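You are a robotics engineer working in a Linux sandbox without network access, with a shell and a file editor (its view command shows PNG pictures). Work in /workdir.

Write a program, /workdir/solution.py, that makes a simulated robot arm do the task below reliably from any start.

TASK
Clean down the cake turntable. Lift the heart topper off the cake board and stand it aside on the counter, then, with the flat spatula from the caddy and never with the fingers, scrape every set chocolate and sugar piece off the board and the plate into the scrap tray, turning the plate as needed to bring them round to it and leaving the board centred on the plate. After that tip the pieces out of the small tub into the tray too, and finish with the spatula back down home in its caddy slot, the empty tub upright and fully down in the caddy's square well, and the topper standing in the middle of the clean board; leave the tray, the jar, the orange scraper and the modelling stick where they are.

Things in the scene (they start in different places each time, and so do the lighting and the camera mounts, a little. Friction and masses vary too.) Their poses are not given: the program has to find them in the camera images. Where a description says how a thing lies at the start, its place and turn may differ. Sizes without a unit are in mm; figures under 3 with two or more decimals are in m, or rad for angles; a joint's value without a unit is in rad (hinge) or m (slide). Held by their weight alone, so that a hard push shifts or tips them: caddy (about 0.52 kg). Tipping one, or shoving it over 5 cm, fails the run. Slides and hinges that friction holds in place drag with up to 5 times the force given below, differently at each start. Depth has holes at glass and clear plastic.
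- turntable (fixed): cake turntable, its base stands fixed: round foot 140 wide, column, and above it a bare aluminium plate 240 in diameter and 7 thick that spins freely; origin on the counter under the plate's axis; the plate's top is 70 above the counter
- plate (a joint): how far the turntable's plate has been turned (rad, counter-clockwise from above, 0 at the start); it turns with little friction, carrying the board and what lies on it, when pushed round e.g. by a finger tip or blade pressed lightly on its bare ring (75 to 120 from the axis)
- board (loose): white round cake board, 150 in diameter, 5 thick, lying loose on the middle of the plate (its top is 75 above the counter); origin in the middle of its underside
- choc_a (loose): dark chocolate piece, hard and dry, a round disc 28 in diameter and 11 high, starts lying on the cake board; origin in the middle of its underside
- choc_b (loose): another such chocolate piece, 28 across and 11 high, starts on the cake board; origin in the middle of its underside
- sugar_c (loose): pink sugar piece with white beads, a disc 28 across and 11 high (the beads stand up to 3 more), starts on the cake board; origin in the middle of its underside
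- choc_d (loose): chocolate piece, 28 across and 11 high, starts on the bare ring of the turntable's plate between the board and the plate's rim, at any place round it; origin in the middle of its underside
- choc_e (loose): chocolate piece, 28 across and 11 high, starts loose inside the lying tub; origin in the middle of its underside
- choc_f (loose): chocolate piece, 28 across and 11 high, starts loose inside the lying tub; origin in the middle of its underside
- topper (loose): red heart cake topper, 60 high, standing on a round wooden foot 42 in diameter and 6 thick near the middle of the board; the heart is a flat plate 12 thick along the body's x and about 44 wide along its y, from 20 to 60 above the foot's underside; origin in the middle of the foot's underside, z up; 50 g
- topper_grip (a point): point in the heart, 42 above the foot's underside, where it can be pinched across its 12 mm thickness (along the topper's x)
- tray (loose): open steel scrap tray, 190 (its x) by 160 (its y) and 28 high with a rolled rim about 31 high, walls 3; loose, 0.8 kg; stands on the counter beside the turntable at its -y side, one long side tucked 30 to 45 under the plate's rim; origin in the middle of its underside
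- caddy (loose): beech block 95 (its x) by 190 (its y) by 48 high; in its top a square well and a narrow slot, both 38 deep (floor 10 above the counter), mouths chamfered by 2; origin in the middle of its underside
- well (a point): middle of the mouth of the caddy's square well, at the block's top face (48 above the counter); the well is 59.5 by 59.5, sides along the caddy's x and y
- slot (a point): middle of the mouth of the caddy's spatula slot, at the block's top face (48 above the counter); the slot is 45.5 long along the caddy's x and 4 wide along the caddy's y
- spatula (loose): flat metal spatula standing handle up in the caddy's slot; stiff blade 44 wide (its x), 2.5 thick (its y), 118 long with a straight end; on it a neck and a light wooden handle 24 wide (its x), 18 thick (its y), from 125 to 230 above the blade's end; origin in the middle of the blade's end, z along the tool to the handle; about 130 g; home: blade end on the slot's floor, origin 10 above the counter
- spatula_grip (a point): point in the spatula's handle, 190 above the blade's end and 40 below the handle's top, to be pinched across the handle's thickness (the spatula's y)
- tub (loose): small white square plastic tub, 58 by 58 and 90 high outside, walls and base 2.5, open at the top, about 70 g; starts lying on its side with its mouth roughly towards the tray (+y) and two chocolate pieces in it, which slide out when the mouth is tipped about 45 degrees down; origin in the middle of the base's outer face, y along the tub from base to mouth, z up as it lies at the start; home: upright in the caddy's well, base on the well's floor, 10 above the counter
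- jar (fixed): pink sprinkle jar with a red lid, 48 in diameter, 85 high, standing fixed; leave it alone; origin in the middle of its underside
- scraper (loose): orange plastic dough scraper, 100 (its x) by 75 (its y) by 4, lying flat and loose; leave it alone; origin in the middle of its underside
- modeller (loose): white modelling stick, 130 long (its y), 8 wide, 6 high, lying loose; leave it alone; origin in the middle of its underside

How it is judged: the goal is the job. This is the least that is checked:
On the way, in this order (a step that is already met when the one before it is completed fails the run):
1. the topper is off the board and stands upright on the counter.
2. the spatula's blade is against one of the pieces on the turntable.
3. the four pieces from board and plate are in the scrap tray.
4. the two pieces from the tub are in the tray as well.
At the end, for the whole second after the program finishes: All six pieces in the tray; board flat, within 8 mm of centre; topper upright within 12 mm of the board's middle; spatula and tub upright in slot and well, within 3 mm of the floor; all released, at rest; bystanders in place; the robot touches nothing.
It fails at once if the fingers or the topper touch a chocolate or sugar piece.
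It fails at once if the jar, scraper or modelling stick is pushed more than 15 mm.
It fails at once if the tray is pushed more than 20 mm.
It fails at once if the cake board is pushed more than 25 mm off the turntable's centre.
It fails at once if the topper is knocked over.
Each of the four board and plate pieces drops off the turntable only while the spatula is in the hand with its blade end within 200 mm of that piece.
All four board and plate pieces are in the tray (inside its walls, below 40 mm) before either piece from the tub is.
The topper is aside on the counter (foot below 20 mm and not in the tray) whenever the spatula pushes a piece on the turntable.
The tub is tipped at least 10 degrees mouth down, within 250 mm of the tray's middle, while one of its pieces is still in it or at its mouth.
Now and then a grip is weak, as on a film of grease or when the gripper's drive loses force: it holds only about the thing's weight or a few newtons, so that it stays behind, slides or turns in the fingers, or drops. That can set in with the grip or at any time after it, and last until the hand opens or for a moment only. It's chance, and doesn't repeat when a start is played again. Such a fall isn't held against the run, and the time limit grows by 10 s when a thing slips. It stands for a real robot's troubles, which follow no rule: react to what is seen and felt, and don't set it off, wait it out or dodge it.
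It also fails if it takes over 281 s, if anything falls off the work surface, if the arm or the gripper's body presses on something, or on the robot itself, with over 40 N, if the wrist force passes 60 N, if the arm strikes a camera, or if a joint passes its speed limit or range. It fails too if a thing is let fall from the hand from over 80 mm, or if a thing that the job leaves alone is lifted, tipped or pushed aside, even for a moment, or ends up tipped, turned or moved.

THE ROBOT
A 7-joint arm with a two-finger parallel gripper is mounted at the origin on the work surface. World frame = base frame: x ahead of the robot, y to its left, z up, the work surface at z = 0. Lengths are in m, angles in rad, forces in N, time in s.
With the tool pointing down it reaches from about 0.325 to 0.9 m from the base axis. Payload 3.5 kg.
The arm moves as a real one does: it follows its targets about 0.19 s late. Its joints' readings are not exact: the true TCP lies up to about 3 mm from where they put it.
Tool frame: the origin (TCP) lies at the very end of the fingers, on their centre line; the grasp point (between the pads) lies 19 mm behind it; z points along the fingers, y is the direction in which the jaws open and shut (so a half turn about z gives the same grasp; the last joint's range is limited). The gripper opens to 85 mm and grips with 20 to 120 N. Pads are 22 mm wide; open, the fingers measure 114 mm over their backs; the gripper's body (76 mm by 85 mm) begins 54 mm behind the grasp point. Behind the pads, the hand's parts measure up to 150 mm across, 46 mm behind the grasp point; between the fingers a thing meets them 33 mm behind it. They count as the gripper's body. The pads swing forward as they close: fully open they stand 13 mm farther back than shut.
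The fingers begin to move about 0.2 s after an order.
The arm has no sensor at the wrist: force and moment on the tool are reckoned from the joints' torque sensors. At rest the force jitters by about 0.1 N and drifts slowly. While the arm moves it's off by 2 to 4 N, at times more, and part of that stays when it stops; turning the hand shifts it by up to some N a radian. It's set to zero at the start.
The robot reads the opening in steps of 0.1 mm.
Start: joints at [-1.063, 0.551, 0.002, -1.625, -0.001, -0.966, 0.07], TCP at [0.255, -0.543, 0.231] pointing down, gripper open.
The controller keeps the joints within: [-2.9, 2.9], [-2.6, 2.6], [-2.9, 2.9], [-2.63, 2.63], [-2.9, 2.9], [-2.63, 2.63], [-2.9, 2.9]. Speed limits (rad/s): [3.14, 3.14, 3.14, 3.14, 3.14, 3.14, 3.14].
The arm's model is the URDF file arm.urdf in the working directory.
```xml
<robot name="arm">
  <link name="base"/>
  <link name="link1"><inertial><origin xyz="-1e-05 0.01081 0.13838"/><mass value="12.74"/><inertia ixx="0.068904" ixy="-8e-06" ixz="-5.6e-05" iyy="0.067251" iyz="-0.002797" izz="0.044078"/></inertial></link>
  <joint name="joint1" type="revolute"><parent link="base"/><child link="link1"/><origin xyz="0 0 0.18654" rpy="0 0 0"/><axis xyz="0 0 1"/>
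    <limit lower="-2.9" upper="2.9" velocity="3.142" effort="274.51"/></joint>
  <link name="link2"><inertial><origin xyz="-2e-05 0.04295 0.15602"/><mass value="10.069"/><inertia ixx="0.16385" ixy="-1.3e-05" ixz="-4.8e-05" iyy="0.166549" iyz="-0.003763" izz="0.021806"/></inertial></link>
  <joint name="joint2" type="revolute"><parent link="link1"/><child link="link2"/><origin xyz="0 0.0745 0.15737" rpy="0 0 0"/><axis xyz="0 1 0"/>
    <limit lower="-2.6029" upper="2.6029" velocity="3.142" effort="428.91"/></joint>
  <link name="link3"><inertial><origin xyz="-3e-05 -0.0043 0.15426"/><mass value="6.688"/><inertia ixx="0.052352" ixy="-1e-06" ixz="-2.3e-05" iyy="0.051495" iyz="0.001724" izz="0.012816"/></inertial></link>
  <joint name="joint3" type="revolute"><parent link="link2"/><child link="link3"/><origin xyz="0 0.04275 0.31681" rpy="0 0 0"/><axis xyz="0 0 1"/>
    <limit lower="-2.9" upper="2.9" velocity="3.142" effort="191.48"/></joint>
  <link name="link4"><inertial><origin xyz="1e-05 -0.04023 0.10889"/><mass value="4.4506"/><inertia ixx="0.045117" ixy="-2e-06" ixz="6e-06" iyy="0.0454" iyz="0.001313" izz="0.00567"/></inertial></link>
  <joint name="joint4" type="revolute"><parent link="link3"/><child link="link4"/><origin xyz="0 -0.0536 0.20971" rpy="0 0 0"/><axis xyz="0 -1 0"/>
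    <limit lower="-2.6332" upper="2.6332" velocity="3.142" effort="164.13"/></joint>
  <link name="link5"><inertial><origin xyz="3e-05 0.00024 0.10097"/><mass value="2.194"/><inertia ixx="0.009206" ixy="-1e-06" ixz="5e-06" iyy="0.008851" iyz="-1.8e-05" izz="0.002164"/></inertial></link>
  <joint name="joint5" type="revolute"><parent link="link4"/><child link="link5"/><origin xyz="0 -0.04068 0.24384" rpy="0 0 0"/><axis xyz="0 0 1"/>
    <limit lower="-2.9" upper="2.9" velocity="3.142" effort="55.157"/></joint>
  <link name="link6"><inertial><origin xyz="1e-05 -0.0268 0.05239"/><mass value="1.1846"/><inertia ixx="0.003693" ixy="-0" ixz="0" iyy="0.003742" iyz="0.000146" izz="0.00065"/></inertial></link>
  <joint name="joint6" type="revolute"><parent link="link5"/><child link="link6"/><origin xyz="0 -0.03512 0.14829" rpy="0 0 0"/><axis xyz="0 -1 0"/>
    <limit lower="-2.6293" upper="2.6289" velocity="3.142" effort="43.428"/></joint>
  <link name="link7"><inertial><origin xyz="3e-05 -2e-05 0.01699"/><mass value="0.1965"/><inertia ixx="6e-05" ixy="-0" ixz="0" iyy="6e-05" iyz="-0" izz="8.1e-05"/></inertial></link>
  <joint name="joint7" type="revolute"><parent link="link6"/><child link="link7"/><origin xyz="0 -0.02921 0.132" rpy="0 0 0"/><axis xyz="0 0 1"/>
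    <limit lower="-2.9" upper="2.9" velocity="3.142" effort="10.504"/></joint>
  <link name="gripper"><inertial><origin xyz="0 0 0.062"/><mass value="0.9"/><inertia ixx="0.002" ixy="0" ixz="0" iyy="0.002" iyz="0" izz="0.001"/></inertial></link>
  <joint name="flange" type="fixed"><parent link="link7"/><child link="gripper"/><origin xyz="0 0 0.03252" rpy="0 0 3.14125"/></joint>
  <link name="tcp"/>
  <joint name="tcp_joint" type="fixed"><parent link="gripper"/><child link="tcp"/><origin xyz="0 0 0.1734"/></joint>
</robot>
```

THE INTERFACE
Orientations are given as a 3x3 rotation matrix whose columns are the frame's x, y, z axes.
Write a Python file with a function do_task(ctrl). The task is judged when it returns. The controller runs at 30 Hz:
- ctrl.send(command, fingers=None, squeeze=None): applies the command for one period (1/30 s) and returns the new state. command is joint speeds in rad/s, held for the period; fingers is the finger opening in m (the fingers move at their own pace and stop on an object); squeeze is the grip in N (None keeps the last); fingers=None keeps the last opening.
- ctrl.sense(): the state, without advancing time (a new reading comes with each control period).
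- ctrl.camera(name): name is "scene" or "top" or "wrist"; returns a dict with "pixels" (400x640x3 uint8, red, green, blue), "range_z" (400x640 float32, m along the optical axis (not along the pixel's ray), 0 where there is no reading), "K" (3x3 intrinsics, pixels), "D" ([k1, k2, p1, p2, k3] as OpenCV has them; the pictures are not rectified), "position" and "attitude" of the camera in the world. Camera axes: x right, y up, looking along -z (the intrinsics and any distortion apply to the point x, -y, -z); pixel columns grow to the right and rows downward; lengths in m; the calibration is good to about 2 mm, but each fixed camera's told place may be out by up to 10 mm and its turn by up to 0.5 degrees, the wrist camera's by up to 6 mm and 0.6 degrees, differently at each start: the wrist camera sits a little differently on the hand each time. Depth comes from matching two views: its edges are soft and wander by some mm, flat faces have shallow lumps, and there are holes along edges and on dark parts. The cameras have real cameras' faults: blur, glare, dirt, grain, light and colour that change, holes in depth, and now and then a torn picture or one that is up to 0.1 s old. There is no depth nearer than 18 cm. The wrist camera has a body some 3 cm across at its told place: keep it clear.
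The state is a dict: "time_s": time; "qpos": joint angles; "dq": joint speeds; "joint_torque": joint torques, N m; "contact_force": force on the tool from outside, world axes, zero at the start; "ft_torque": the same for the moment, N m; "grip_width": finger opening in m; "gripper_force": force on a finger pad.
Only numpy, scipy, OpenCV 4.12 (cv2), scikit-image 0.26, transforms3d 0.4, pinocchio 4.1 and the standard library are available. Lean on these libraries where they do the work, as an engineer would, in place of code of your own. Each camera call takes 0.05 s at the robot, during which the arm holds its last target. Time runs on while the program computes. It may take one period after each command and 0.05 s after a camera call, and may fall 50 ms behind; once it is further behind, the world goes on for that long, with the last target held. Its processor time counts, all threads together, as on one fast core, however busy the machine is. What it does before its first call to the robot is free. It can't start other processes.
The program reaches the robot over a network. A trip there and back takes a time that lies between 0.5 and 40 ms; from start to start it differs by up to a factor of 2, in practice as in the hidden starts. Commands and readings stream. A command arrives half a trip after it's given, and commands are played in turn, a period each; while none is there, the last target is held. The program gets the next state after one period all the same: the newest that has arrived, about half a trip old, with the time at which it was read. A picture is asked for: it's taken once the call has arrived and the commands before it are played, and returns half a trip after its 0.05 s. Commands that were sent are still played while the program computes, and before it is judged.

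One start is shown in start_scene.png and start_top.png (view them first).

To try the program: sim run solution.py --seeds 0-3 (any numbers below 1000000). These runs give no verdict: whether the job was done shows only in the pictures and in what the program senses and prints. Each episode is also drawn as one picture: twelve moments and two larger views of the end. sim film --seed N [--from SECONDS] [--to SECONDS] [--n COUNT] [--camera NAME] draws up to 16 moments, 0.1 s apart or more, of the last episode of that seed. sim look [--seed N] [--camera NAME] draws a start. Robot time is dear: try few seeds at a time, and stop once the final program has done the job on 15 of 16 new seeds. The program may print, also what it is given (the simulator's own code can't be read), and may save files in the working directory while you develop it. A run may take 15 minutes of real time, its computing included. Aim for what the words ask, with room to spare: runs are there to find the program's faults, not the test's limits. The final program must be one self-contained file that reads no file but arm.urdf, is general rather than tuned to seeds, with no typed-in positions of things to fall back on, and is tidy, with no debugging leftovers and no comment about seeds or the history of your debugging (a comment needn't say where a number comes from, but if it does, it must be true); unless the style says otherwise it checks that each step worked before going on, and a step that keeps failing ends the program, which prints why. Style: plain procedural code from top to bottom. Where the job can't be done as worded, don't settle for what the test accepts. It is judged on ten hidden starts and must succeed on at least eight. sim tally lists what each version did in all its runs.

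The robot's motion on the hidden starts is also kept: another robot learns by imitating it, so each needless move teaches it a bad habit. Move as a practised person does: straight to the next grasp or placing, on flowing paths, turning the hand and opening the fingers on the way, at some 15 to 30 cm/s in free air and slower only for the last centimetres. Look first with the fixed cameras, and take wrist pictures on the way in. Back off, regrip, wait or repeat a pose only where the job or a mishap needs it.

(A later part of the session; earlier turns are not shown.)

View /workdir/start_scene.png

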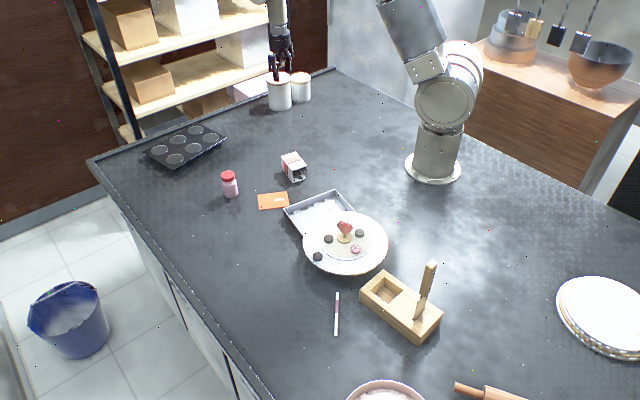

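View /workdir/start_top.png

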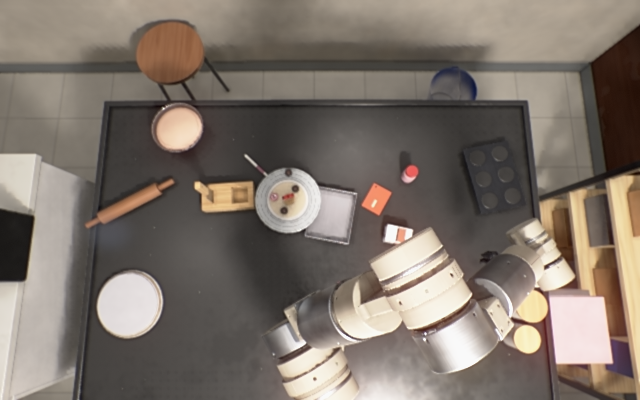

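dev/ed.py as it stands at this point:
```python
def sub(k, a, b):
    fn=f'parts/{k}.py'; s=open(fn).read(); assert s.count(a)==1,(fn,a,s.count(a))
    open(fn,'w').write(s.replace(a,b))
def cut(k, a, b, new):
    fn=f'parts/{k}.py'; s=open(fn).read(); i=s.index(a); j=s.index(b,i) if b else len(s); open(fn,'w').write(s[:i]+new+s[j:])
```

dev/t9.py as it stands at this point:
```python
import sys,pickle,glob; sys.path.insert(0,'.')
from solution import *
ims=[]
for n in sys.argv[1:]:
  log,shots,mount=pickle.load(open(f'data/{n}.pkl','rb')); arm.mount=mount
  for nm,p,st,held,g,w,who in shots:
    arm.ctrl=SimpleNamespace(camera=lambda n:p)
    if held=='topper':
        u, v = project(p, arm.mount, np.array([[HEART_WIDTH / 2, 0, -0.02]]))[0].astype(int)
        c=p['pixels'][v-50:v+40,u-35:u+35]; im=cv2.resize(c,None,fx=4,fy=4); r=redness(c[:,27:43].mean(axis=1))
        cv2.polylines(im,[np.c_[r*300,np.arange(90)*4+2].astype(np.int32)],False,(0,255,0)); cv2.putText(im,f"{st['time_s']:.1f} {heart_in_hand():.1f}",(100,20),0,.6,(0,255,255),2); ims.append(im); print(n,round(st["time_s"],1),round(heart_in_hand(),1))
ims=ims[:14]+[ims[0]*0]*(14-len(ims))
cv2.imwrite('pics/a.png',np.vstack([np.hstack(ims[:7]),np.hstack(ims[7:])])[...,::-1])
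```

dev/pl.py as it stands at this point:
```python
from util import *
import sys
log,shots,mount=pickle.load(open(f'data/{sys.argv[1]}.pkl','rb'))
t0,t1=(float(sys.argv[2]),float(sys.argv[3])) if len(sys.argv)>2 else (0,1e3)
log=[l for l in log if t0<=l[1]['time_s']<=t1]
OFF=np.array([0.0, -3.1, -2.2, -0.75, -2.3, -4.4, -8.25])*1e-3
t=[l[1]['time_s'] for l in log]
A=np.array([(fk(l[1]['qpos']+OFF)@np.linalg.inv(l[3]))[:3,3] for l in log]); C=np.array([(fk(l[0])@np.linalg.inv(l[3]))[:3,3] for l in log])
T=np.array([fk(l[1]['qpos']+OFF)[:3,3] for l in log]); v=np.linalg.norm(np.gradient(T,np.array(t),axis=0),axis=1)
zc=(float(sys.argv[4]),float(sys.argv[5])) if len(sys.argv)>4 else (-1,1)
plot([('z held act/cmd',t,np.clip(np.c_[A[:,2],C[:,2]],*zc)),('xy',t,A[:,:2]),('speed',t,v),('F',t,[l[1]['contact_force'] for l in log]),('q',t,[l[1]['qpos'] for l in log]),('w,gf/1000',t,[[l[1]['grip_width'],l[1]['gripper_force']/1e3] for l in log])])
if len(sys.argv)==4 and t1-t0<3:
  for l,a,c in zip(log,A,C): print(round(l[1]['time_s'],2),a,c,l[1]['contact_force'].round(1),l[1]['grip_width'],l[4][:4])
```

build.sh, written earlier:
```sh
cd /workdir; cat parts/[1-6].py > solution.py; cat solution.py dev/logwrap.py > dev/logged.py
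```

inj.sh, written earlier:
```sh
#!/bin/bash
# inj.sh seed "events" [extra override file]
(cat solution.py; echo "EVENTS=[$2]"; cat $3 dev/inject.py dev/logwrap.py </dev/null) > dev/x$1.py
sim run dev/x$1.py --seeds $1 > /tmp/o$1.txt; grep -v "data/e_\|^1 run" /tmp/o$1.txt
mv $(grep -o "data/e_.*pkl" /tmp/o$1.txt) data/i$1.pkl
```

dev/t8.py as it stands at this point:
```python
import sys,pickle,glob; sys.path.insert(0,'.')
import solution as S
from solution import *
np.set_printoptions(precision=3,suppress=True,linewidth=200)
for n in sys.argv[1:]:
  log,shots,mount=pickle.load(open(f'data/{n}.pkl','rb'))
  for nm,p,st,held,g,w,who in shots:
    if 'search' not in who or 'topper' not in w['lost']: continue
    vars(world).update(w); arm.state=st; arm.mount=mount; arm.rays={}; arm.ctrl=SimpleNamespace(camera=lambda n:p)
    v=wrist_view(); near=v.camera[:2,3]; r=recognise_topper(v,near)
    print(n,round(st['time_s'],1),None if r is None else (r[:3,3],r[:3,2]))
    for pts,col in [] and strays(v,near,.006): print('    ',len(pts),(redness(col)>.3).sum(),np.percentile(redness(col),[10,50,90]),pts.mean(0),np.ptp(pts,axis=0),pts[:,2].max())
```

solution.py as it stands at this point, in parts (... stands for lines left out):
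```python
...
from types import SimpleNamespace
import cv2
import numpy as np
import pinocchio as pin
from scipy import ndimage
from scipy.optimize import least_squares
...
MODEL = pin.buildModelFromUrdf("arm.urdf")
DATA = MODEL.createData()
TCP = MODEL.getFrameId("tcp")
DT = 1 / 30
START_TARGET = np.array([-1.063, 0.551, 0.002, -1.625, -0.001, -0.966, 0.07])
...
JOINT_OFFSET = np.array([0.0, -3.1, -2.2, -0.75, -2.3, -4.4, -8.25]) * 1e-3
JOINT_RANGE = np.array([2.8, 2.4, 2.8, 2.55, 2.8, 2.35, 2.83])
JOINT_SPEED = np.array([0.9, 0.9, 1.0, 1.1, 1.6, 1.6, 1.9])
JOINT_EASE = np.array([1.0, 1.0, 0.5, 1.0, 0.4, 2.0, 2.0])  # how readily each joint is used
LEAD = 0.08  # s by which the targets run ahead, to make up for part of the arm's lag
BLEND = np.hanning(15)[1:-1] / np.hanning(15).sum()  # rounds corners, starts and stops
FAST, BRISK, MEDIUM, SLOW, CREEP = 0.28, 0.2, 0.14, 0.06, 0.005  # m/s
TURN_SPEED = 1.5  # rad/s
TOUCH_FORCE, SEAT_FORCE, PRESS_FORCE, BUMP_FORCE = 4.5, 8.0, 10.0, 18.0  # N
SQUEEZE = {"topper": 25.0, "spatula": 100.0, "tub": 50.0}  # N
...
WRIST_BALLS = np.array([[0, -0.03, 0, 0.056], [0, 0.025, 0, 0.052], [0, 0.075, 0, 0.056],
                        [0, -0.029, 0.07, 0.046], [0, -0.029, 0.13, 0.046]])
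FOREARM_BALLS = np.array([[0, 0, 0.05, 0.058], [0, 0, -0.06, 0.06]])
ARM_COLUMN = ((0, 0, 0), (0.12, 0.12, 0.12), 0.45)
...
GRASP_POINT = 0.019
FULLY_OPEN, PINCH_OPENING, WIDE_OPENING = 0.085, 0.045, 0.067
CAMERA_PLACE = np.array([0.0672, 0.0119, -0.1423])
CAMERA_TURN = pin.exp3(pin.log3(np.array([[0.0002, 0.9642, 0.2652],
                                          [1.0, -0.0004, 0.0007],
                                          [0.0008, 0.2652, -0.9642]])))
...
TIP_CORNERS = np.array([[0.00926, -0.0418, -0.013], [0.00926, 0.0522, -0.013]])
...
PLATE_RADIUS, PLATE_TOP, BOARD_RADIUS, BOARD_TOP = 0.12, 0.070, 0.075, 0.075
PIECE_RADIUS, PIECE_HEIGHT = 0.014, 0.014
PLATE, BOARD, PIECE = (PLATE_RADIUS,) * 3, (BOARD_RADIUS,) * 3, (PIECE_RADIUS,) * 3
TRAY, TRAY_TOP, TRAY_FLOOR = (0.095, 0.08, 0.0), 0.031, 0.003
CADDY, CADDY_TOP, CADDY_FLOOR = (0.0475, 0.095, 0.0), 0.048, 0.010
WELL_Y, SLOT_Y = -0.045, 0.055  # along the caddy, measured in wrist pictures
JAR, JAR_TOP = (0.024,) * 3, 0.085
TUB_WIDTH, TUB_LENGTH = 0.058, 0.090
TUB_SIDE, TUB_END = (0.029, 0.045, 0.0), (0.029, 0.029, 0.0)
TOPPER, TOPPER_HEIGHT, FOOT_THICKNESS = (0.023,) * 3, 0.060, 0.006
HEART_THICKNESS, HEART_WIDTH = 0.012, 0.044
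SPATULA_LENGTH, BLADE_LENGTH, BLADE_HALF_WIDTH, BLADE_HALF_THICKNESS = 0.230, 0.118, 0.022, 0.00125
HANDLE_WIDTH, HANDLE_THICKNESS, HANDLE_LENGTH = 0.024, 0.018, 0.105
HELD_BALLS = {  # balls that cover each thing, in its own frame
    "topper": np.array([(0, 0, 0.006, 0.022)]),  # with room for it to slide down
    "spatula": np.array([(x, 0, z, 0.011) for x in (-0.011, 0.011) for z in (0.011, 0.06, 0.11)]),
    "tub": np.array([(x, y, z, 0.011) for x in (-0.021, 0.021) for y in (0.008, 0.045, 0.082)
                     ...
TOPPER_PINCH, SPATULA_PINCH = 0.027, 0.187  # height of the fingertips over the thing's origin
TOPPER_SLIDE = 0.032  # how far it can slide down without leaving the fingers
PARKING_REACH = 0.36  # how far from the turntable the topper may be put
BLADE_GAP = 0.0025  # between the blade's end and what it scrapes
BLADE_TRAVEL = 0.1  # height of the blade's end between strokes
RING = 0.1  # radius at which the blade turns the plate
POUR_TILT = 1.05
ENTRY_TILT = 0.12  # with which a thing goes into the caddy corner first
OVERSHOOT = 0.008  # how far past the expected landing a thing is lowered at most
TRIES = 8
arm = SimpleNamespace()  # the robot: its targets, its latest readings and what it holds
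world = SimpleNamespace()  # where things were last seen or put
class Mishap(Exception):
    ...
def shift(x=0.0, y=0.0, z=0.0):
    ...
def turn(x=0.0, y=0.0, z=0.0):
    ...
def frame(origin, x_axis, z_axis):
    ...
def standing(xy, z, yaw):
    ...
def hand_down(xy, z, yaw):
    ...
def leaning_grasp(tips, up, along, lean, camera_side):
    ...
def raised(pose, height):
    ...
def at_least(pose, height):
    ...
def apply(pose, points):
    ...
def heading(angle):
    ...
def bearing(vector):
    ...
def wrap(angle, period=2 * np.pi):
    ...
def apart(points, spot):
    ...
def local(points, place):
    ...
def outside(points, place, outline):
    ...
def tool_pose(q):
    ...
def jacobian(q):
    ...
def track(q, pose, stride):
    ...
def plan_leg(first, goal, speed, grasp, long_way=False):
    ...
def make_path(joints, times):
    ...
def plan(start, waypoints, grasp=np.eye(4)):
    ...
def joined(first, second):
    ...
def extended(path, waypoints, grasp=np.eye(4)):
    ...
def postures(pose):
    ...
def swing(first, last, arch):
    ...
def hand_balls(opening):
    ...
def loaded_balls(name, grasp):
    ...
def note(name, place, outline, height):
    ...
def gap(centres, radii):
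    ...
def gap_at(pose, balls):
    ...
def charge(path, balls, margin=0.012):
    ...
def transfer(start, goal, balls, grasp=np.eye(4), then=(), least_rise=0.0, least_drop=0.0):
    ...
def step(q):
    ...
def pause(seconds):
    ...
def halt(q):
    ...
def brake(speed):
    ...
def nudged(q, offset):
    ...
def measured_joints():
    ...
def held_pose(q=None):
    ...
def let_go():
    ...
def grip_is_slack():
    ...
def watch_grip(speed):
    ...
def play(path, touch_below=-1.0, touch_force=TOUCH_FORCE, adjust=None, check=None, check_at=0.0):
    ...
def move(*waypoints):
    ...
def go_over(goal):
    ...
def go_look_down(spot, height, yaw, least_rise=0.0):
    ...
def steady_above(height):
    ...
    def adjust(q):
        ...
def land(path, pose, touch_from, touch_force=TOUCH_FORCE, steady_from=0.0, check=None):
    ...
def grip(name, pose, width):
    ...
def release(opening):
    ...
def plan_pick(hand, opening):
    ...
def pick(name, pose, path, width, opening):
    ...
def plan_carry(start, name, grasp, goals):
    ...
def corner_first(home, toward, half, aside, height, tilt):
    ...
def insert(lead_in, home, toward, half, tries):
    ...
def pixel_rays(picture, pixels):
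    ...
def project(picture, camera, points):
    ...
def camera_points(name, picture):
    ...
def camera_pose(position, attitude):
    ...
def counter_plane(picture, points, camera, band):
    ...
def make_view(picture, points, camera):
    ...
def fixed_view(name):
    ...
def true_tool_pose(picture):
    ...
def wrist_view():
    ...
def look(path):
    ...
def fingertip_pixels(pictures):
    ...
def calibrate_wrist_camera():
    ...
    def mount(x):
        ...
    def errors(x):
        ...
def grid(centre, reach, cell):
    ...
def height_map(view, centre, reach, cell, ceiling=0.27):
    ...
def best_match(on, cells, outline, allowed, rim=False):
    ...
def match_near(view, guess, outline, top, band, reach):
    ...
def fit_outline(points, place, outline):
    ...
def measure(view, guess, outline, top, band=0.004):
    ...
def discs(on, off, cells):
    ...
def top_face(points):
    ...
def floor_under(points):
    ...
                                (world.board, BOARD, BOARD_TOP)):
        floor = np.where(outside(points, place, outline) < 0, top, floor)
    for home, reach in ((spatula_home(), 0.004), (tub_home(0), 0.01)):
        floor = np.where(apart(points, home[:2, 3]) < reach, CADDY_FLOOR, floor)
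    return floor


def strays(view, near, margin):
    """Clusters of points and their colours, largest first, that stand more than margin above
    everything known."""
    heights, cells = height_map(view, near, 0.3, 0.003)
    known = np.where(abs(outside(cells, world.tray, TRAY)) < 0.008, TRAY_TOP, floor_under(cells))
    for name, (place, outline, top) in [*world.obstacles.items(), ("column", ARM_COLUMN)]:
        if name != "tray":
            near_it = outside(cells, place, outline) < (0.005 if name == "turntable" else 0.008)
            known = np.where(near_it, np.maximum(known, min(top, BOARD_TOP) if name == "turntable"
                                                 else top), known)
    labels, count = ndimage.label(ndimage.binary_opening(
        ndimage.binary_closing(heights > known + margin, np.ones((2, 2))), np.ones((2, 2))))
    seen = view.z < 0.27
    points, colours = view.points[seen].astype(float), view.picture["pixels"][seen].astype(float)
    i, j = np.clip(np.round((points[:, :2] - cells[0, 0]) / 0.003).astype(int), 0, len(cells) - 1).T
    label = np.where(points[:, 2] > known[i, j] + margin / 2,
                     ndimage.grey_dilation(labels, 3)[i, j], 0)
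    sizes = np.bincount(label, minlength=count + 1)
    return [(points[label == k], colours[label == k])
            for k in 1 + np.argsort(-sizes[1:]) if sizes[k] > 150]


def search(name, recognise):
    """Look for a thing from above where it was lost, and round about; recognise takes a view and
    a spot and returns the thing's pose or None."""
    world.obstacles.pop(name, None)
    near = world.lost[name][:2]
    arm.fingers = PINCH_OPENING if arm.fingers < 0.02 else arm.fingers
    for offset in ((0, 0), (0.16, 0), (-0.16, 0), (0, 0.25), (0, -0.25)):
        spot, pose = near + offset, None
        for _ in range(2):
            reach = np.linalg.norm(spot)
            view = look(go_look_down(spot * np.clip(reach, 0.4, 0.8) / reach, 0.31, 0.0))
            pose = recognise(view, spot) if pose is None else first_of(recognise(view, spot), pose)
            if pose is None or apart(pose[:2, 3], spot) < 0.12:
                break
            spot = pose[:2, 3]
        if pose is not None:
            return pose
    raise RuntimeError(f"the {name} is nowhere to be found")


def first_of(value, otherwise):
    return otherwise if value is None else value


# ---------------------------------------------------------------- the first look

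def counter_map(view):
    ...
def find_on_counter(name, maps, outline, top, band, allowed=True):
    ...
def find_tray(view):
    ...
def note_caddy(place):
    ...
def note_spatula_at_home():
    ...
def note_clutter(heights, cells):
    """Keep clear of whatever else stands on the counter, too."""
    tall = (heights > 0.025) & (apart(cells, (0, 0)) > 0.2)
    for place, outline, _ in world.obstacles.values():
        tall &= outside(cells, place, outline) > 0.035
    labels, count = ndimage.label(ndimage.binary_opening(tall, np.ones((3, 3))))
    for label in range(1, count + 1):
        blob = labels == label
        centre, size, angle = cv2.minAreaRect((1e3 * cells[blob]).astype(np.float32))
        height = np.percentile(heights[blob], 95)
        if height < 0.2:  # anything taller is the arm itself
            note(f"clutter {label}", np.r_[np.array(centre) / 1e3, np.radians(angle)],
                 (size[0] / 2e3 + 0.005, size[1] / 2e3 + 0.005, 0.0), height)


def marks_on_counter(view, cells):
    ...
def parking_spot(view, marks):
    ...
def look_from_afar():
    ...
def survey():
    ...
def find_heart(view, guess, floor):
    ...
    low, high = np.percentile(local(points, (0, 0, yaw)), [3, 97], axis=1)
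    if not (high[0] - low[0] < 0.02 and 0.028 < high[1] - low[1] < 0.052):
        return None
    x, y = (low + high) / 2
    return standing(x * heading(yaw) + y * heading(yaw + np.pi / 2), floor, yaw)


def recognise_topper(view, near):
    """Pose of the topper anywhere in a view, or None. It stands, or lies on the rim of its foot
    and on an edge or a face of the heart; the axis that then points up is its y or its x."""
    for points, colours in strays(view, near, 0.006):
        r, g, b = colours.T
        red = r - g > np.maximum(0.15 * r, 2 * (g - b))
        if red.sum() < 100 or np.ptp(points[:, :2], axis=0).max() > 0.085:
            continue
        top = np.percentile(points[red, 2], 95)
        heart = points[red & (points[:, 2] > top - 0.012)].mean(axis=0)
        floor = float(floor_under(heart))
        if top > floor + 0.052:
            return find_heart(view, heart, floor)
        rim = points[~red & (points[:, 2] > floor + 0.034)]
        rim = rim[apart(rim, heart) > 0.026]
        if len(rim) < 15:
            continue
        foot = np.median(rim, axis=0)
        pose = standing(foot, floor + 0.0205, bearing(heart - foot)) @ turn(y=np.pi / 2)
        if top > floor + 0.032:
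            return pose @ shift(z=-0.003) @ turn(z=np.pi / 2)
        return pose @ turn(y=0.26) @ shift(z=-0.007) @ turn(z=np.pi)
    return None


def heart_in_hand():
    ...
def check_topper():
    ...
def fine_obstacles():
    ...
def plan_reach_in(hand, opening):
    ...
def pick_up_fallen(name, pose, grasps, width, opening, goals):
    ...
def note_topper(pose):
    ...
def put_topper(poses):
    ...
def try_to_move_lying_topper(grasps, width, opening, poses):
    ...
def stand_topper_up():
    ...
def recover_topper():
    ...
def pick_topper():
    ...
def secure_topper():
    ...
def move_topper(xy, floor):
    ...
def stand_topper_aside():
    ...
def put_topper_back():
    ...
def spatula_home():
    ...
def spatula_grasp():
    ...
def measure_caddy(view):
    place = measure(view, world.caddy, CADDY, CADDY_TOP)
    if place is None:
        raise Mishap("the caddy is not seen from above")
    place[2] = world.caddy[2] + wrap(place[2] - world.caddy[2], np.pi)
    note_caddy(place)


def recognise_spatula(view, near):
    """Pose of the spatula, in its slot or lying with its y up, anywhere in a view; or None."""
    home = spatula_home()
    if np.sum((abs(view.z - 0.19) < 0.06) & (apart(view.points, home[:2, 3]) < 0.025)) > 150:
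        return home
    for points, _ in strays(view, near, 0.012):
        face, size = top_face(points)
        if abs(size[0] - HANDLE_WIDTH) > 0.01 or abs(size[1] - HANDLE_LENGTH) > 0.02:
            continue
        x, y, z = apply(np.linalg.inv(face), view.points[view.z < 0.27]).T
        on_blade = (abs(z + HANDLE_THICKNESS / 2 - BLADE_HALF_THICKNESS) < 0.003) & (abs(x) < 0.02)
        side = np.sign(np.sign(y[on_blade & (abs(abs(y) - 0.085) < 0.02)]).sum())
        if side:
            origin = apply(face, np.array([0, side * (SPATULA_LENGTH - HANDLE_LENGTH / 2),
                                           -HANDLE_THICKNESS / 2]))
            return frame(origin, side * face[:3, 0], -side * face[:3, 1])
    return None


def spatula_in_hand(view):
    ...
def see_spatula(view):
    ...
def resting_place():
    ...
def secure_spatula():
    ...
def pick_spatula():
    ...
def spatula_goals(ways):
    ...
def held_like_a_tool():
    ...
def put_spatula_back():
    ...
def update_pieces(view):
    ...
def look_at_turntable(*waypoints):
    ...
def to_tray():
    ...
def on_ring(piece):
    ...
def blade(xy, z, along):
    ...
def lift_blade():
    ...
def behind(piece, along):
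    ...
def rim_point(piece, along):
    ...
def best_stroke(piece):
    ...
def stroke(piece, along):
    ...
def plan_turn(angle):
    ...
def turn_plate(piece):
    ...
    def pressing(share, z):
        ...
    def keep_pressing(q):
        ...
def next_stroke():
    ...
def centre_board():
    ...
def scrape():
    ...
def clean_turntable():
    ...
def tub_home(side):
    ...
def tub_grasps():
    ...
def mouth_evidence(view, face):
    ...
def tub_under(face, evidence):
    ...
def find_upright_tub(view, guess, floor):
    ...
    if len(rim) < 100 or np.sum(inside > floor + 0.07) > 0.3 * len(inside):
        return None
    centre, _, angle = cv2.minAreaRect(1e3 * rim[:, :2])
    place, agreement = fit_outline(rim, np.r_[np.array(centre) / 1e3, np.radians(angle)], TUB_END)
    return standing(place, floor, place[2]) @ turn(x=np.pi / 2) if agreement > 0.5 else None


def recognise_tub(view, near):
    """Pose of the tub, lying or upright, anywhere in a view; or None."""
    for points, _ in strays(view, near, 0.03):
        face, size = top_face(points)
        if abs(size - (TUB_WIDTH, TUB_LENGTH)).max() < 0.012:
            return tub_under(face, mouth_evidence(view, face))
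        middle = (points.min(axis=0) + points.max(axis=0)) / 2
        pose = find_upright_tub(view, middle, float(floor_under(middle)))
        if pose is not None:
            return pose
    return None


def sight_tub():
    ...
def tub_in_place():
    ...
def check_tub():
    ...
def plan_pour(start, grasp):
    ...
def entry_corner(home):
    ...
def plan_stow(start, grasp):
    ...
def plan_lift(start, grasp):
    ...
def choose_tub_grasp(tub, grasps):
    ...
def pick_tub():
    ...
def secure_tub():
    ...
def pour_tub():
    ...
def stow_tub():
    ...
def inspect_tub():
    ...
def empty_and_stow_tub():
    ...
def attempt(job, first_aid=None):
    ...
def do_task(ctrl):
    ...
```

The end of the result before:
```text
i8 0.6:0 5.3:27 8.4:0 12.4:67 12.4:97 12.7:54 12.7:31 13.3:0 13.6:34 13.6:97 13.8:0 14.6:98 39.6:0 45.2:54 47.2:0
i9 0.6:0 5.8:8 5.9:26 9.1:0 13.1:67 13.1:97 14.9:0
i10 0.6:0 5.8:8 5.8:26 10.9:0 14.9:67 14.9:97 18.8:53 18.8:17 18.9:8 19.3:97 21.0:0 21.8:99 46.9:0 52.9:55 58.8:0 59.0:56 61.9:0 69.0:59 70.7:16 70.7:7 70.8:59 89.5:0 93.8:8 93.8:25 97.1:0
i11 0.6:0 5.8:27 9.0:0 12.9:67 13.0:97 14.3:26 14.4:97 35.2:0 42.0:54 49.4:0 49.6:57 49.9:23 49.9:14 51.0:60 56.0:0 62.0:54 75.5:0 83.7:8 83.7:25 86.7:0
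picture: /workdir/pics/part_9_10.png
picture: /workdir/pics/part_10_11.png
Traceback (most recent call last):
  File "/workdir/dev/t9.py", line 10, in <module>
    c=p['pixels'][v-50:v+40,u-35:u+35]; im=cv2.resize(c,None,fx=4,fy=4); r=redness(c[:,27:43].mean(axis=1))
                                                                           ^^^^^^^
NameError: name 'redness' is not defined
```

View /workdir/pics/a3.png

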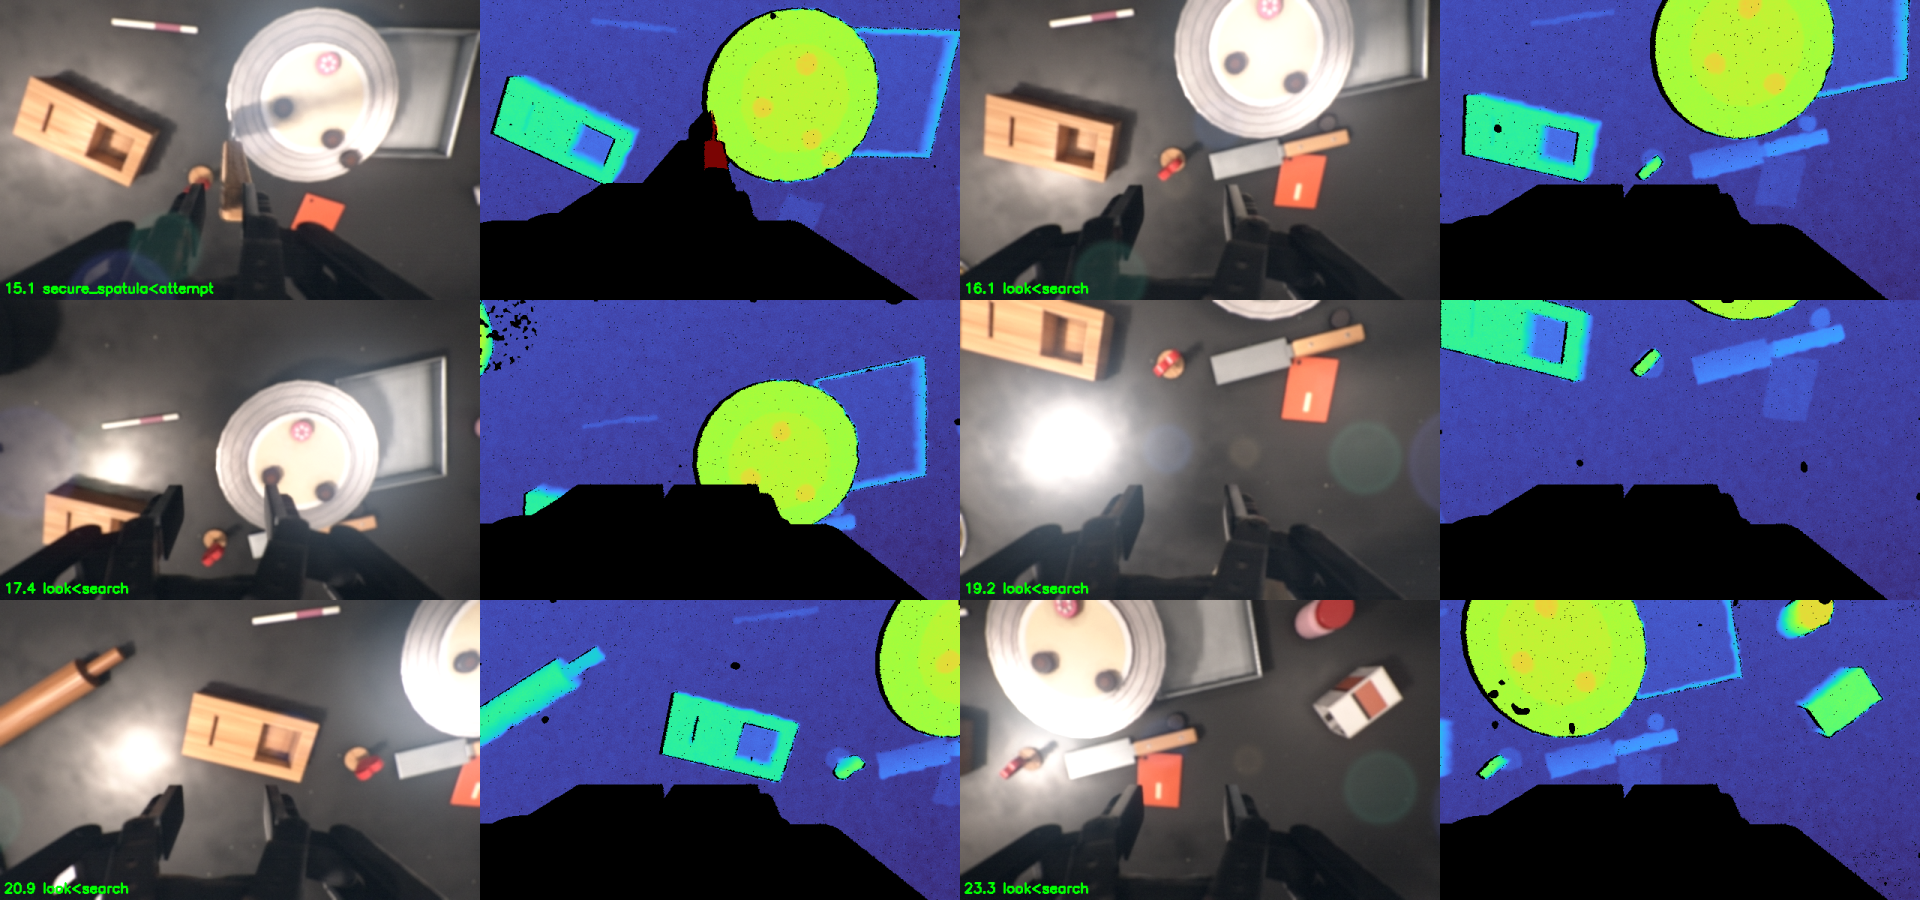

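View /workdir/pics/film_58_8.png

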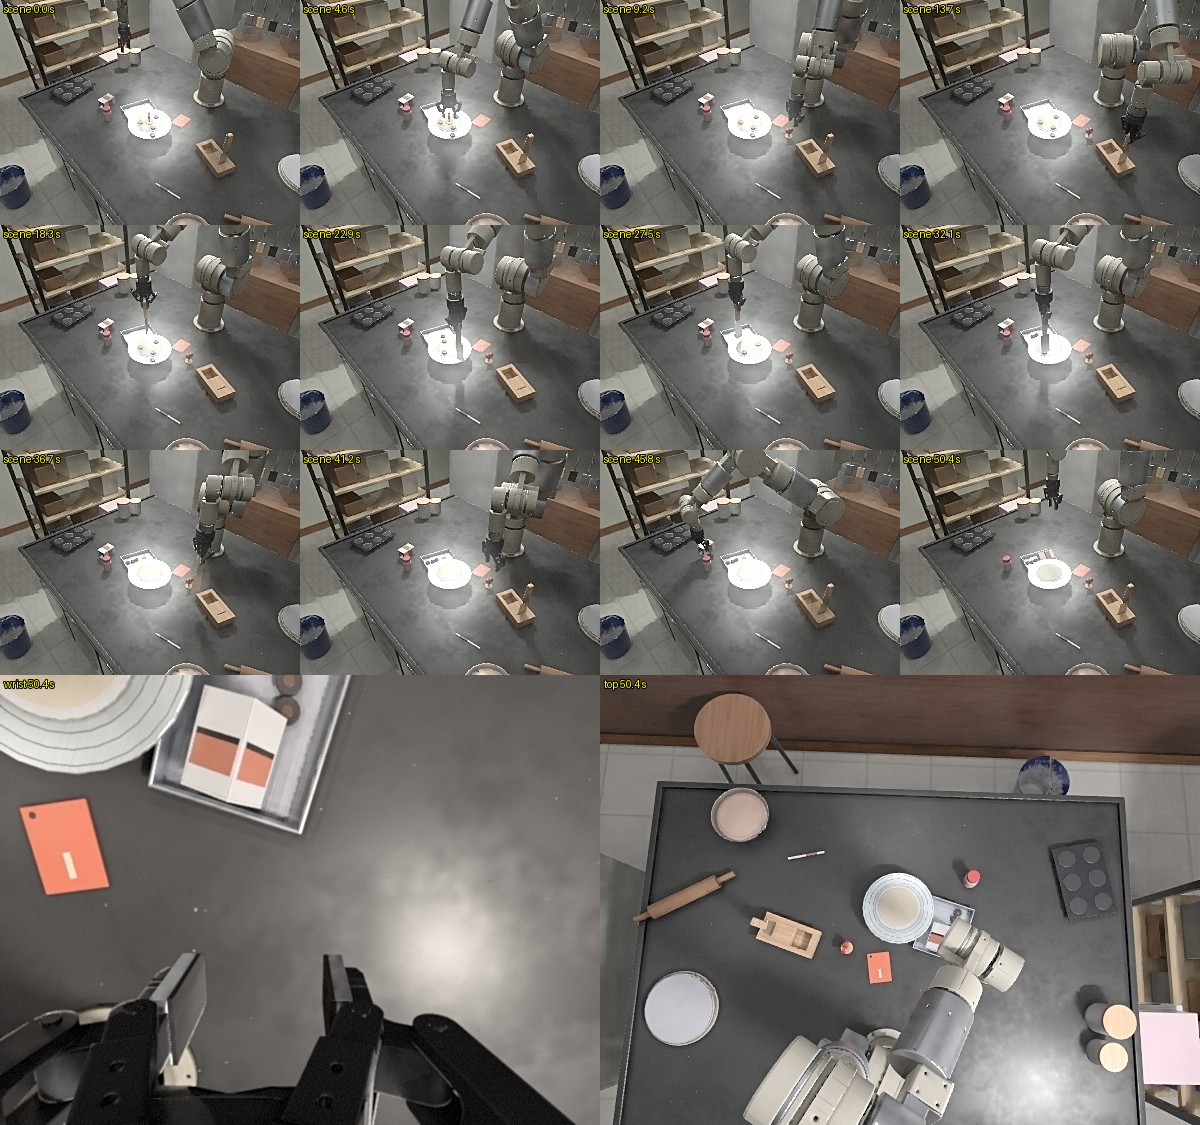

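```bash
cd /workdir && cp data/i9.pkl data/sp9.pkl; cp data/i8.pkl data/tub8.pkl; cat > dev/t10.py <<'E'
import sys,pickle,glob; sys.path.insert(0,'.')
from solution import *
np.set_printoptions(precision=3,suppress=True,linewidth=200)
for n in sys.argv[1:]:
  log,shots,mount=pickle.load(open(f'data/{n}.pkl','rb'))
  for nm,p,st,held,g,w,who in shots:
    if 'search' not in who or 'spatula' not in w['lost']: continue
    vars(world).update(w); arm.state=st; arm.mount=mount; arm.rays={}; arm.ctrl=SimpleNamespace(camera=lambda n:p)
    v=wrist_view(); near=v.camera[:2,3]; r=recognise_spatula(v,near)
    print(n,round(st['time_s'],1),None if r is None else (r[:3,3],r[:3,2],r[:3,1]))
    for pts,col in strays(v,near,.012)[:2]: f,s=top_face(pts); print('    ',len(pts),pts.mean(0),s,f[:3,2],f[:3,3])
E
python3 dev/t10.py sp9 i2; cat > dev/stop.py <<'E'

def stand_topper_up():
    raise RuntimeError("stop")
E
dev/inj.sh 9 "('topper',1,1.2,.004,.25)" dev/stop.py; sed -i 's/for pts,col in \[\] and strays.*/for pts,col in strays(v,near,.006)[:2]: r,g,b=col.T; red=r-g>np.maximum(.15*r,2*(g-b)); print("    ",len(pts),red.sum(),np.median(col[red],axis=0),np.median(col[~red],axis=0),pts.mean(0),np.ptp(pts,axis=0),pts[:,2].max(),np.percentile(pts[red,2],95) if red.any() else 0,(pts[~red,2]>.034).sum())/' dev/t8.py; python3 dev/t8.py i9
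```

```text
sp9 16.1 None
     4771 [ 0.45  -0.016  0.015] [0.047 0.11 ] [0.196 0.057 0.979] [ 0.478 -0.07   0.018]
     620 [0.656 0.031 0.086] [0.02  0.025] [-0.05  -0.018  0.999] [0.655 0.029 0.087]
sp9 17.4 None
     941 [ 0.484 -0.1    0.017] [0.046 0.062] [0.324 0.064 0.944] [ 0.48  -0.096  0.019]
     495 [0.659 0.031 0.086] [0.021 0.024] [0.058 0.066 0.996] [0.659 0.031 0.087]
sp9 19.2 (array([0.419, 0.095, 0.011]), array([ 0.257, -0.966,  0.003]), array([0.2  , 0.057, 0.978]))
     5578 [ 0.448 -0.014  0.015] [0.023 0.106] [0.2   0.057 0.978] [ 0.467 -0.076  0.02 ]
     316 [ 0.503 -0.095  0.01 ] [0.017 0.026] [-0.008 -0.016  1.   ] [ 0.504 -0.097  0.011]
sp9 20.9 None
     2007 [0.429 0.042 0.013] [0.038 0.116] [0.188 0.047 0.981] [0.436 0.035 0.013]
     828 [0.514 0.69  0.042] [0.016 0.064] [-0.4   -0.168  0.901] [0.514 0.693 0.046]
sp9 23.3 None
     4531 [ 0.451 -0.02   0.015] [0.048 0.105] [0.187 0.056 0.981] [ 0.481 -0.074  0.017]
     596 [0.655 0.029 0.086] [0.018 0.026] [-0.056 -0.017  0.998] [0.654 0.03  0.086]
i2 21.0 (array([0.465, 0.196, 0.054]), array([ 0.2  , -0.959,  0.2  ]), array([-0.013,  0.201,  0.979]))
     3812 [0.474 0.145 0.062] [0.043 0.115] [-0.035  0.199  0.979] [0.476 0.14  0.066]
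     3325 [0.504 0.021 0.096] [0.023 0.102] [-0.013  0.201  0.979] [0.501 0.027 0.098]
seed 9: ran (10.53 s, 0.47 s of it while the program computed)
  peaks (forces smoothed over 0.04 s; joint_speed as a share of its limit): {'wrist_N': 1.93, 'joint_speed': 0.45}
  printed:
    inject ('topper', 1, 1.2, 0.004, 0.25) at 7.2 [0.456 0.148 0.123]
    At 7.5 s the grip on the topper went slack.
    At 7.8 s the topper slipped out of the fingers.
    Stopped: stop.
seed 9 drawn, picture: /workdir/pics/film_61_9.png
i9 9.2 None
     1838 1192 [250. 102. 101.] [187. 142. 113.] [0.484 0.216 0.018] [0.072 0.099 0.046] 0.04886678606271744 0.020161309093236924 213
     670 0 [nan nan nan] [132. 131. 137.] [ 0.541 -0.045  0.081] [0.028 0.027 0.006] 0.08395957201719284 0 670
numpy/_core/fromnumeric.py:3860: RuntimeWarning: Mean of empty slice.
  return _methods._mean(a, axis=axis, dtype=dtype,
numpy/_core/_methods.py:136: RuntimeWarning: invalid value encountered in divide
  ret = um.true_divide(
```

```bash
cd /workdir && python3 - <<'E'
import sys; sys.path.insert(0,'dev')
from ed import *
cut(3,'def strays','    labels, count = ndimage.label(ndimage.binary_opening(\n','''def strays(view, margin):
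    """Clusters of points and their colours, largest first, that stand more than margin above
    everything known."""
    heights, cells = height_map(view, view.camera[:2, 3], 0.36, 0.003)
    known = np.where(abs(outside(cells, world.tray, TRAY)) < 0.008, TRAY_TOP, floor_under(cells))
    shapes = dict(world.obstacles, turntable=(world.plate, PLATE, BOARD_TOP), column=ARM_COLUMN)
    del shapes["tray"]
    for place, outline, top in shapes.values():
        known = np.where(outside(cells, place, outline) < 0.009, np.maximum(known, top), known)
''')
cut(3,'def search','def first_of','''def search(name, recognise):
    """Look for a thing from above where it was lost, and round about; recognise takes a view and
    returns the thing's pose or None. A thing seen at a slant is looked at again from above."""
    world.obstacles.pop(name, None)
    arm.fingers = max(arm.fingers, PINCH_OPENING)

    def look_over(spot):
        reach = np.linalg.norm(spot)
        return recognise(look(go_look_down(spot * np.clip(reach, 0.4, 0.8) / reach, 0.31, 0.0)))

    for offset in ((0, 0), (0.16, 0), (-0.16, 0), (0, 0.25), (0, -0.25)):
        spot = world.lost[name][:2] + offset
        pose = look_over(spot)
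        if pose is not None:
            middle = apply(pose, HELD_BALLS[name][:, :3]).max(axis=0)[:2]
            return pose if apart(middle, spot) < 0.12 else first_of(look_over(middle), pose)
    raise RuntimeError(f"the {name} is nowhere to be found")


''')
sub(3,'''apply(pose, HELD_BALLS[name][:, :3]).max(axis=0)[:2]''','''apply(pose, np.array([0, 0, SPATULA_PINCH if name == "spatula" else 0]))[:2]''')
sub(4,'recognise_topper(view, near)','recognise_topper(view)'); sub(4,'strays(view, near, ','strays(view, ')
sub(5,'recognise_spatula(view, near)','recognise_spatula(view)'); sub(5,'strays(view, near, ','strays(view, ')
sub(6,'recognise_tub(view, near)','recognise_tub(view)'); sub(6,'strays(view, near, ','strays(view, ')
sub(4,'np.ptp(points[:, :2], axis=0).max() > 0.085','np.ptp(points[red, :2], axis=0).max() > 0.075')
sub(4,'''        rim = points[~red & (points[:, 2] > floor + 0.034)]
        rim = rim[apart(rim, heart) > 0.026]
''','''        rim = points[~red & (abs(points[:, 2] - floor - 0.039) < 0.005)]
        rim = rim[abs(apart(rim, heart) - 0.04) < 0.012]
''')
E
sh dev/build.sh; sed -i 's/(v,near)/(v)/; s/(v,near,/(v,/' dev/t8.py dev/t10.py; python3 dev/t8.py i9 i3 i4 i6 2>/dev/null| grep -v "^  "; python3 dev/t10.py sp9 i2 | grep -v "^  "; sed -i 's/^from solution import \*/from solution import *\nredness=lambda c:(c[...,0]-c[...,1])\/(c[...,0]+c[...,1]+1.)/' dev/t9.py; python3 dev/t9.py i10 i11 i8 i9; python3 dev/pl.py i10 7 11 0 0.05
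```

View /workdir/pics/a.png

View /workdir/pics/part_9_10.png

View /workdir/pics/part_10_11.png

```text
i9 9.2 (array([0.459, 0.195, 0.022]), array([ 0.789,  0.558, -0.257]))
i3 8.8 (array([0.285, 0.231, 0.022]), array([-0.875,  0.411, -0.257]))
i3 19.7 (array([0.354, 0.195, 0.   ]), array([0., 0., 1.]))
i4 8.7 (array([0.286, 0.281, 0.021]), array([ 0.93 , -0.367,  0.   ]))
i4 9.8 (array([0.284, 0.281, 0.021]), array([ 0.937, -0.35 ,  0.   ]))
i4 21.2 (array([0.36 , 0.261, 0.   ]), array([0., 0., 1.]))
i6 8.3 (array([ 0.585, -0.029,  0.075]), array([0., 0., 1.]))
i6 14.2 (array([0.604, 0.208, 0.   ]), array([0., 0., 1.]))
i6 15.4 (array([0.605, 0.208, 0.   ]), array([0., 0., 1.]))
i6 17.0 None
i6 18.6 (array([0.605, 0.21 , 0.   ]), array([0., 0., 1.]))
i6 20.9 None
sp9 16.1 None
sp9 17.4 None
sp9 19.2 (array([0.419, 0.095, 0.011]), array([ 0.257, -0.966,  0.003]), array([0.2  , 0.057, 0.978]))
sp9 20.9 (array([0.596, 0.553, 0.04 ]), array([-0.507,  0.862, -0.027]), array([-0.521, -0.281,  0.806]))
sp9 23.3 None
i2 21.0 (array([0.465, 0.196, 0.054]), array([ 0.2  , -0.959,  0.2  ]), array([-0.013,  0.201,  0.979]))
i10 5.9 26.4
i10 7.4 22.4
i10 93.9 20.1
i10 95.5 19.3
i11 5.9 20.1
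i11 7.4 19.3
i11 83.8 20.3
i11 85.1 18.7
i8 5.4 21.8
i8 6.9 20.4
i9 5.9 23.2
```

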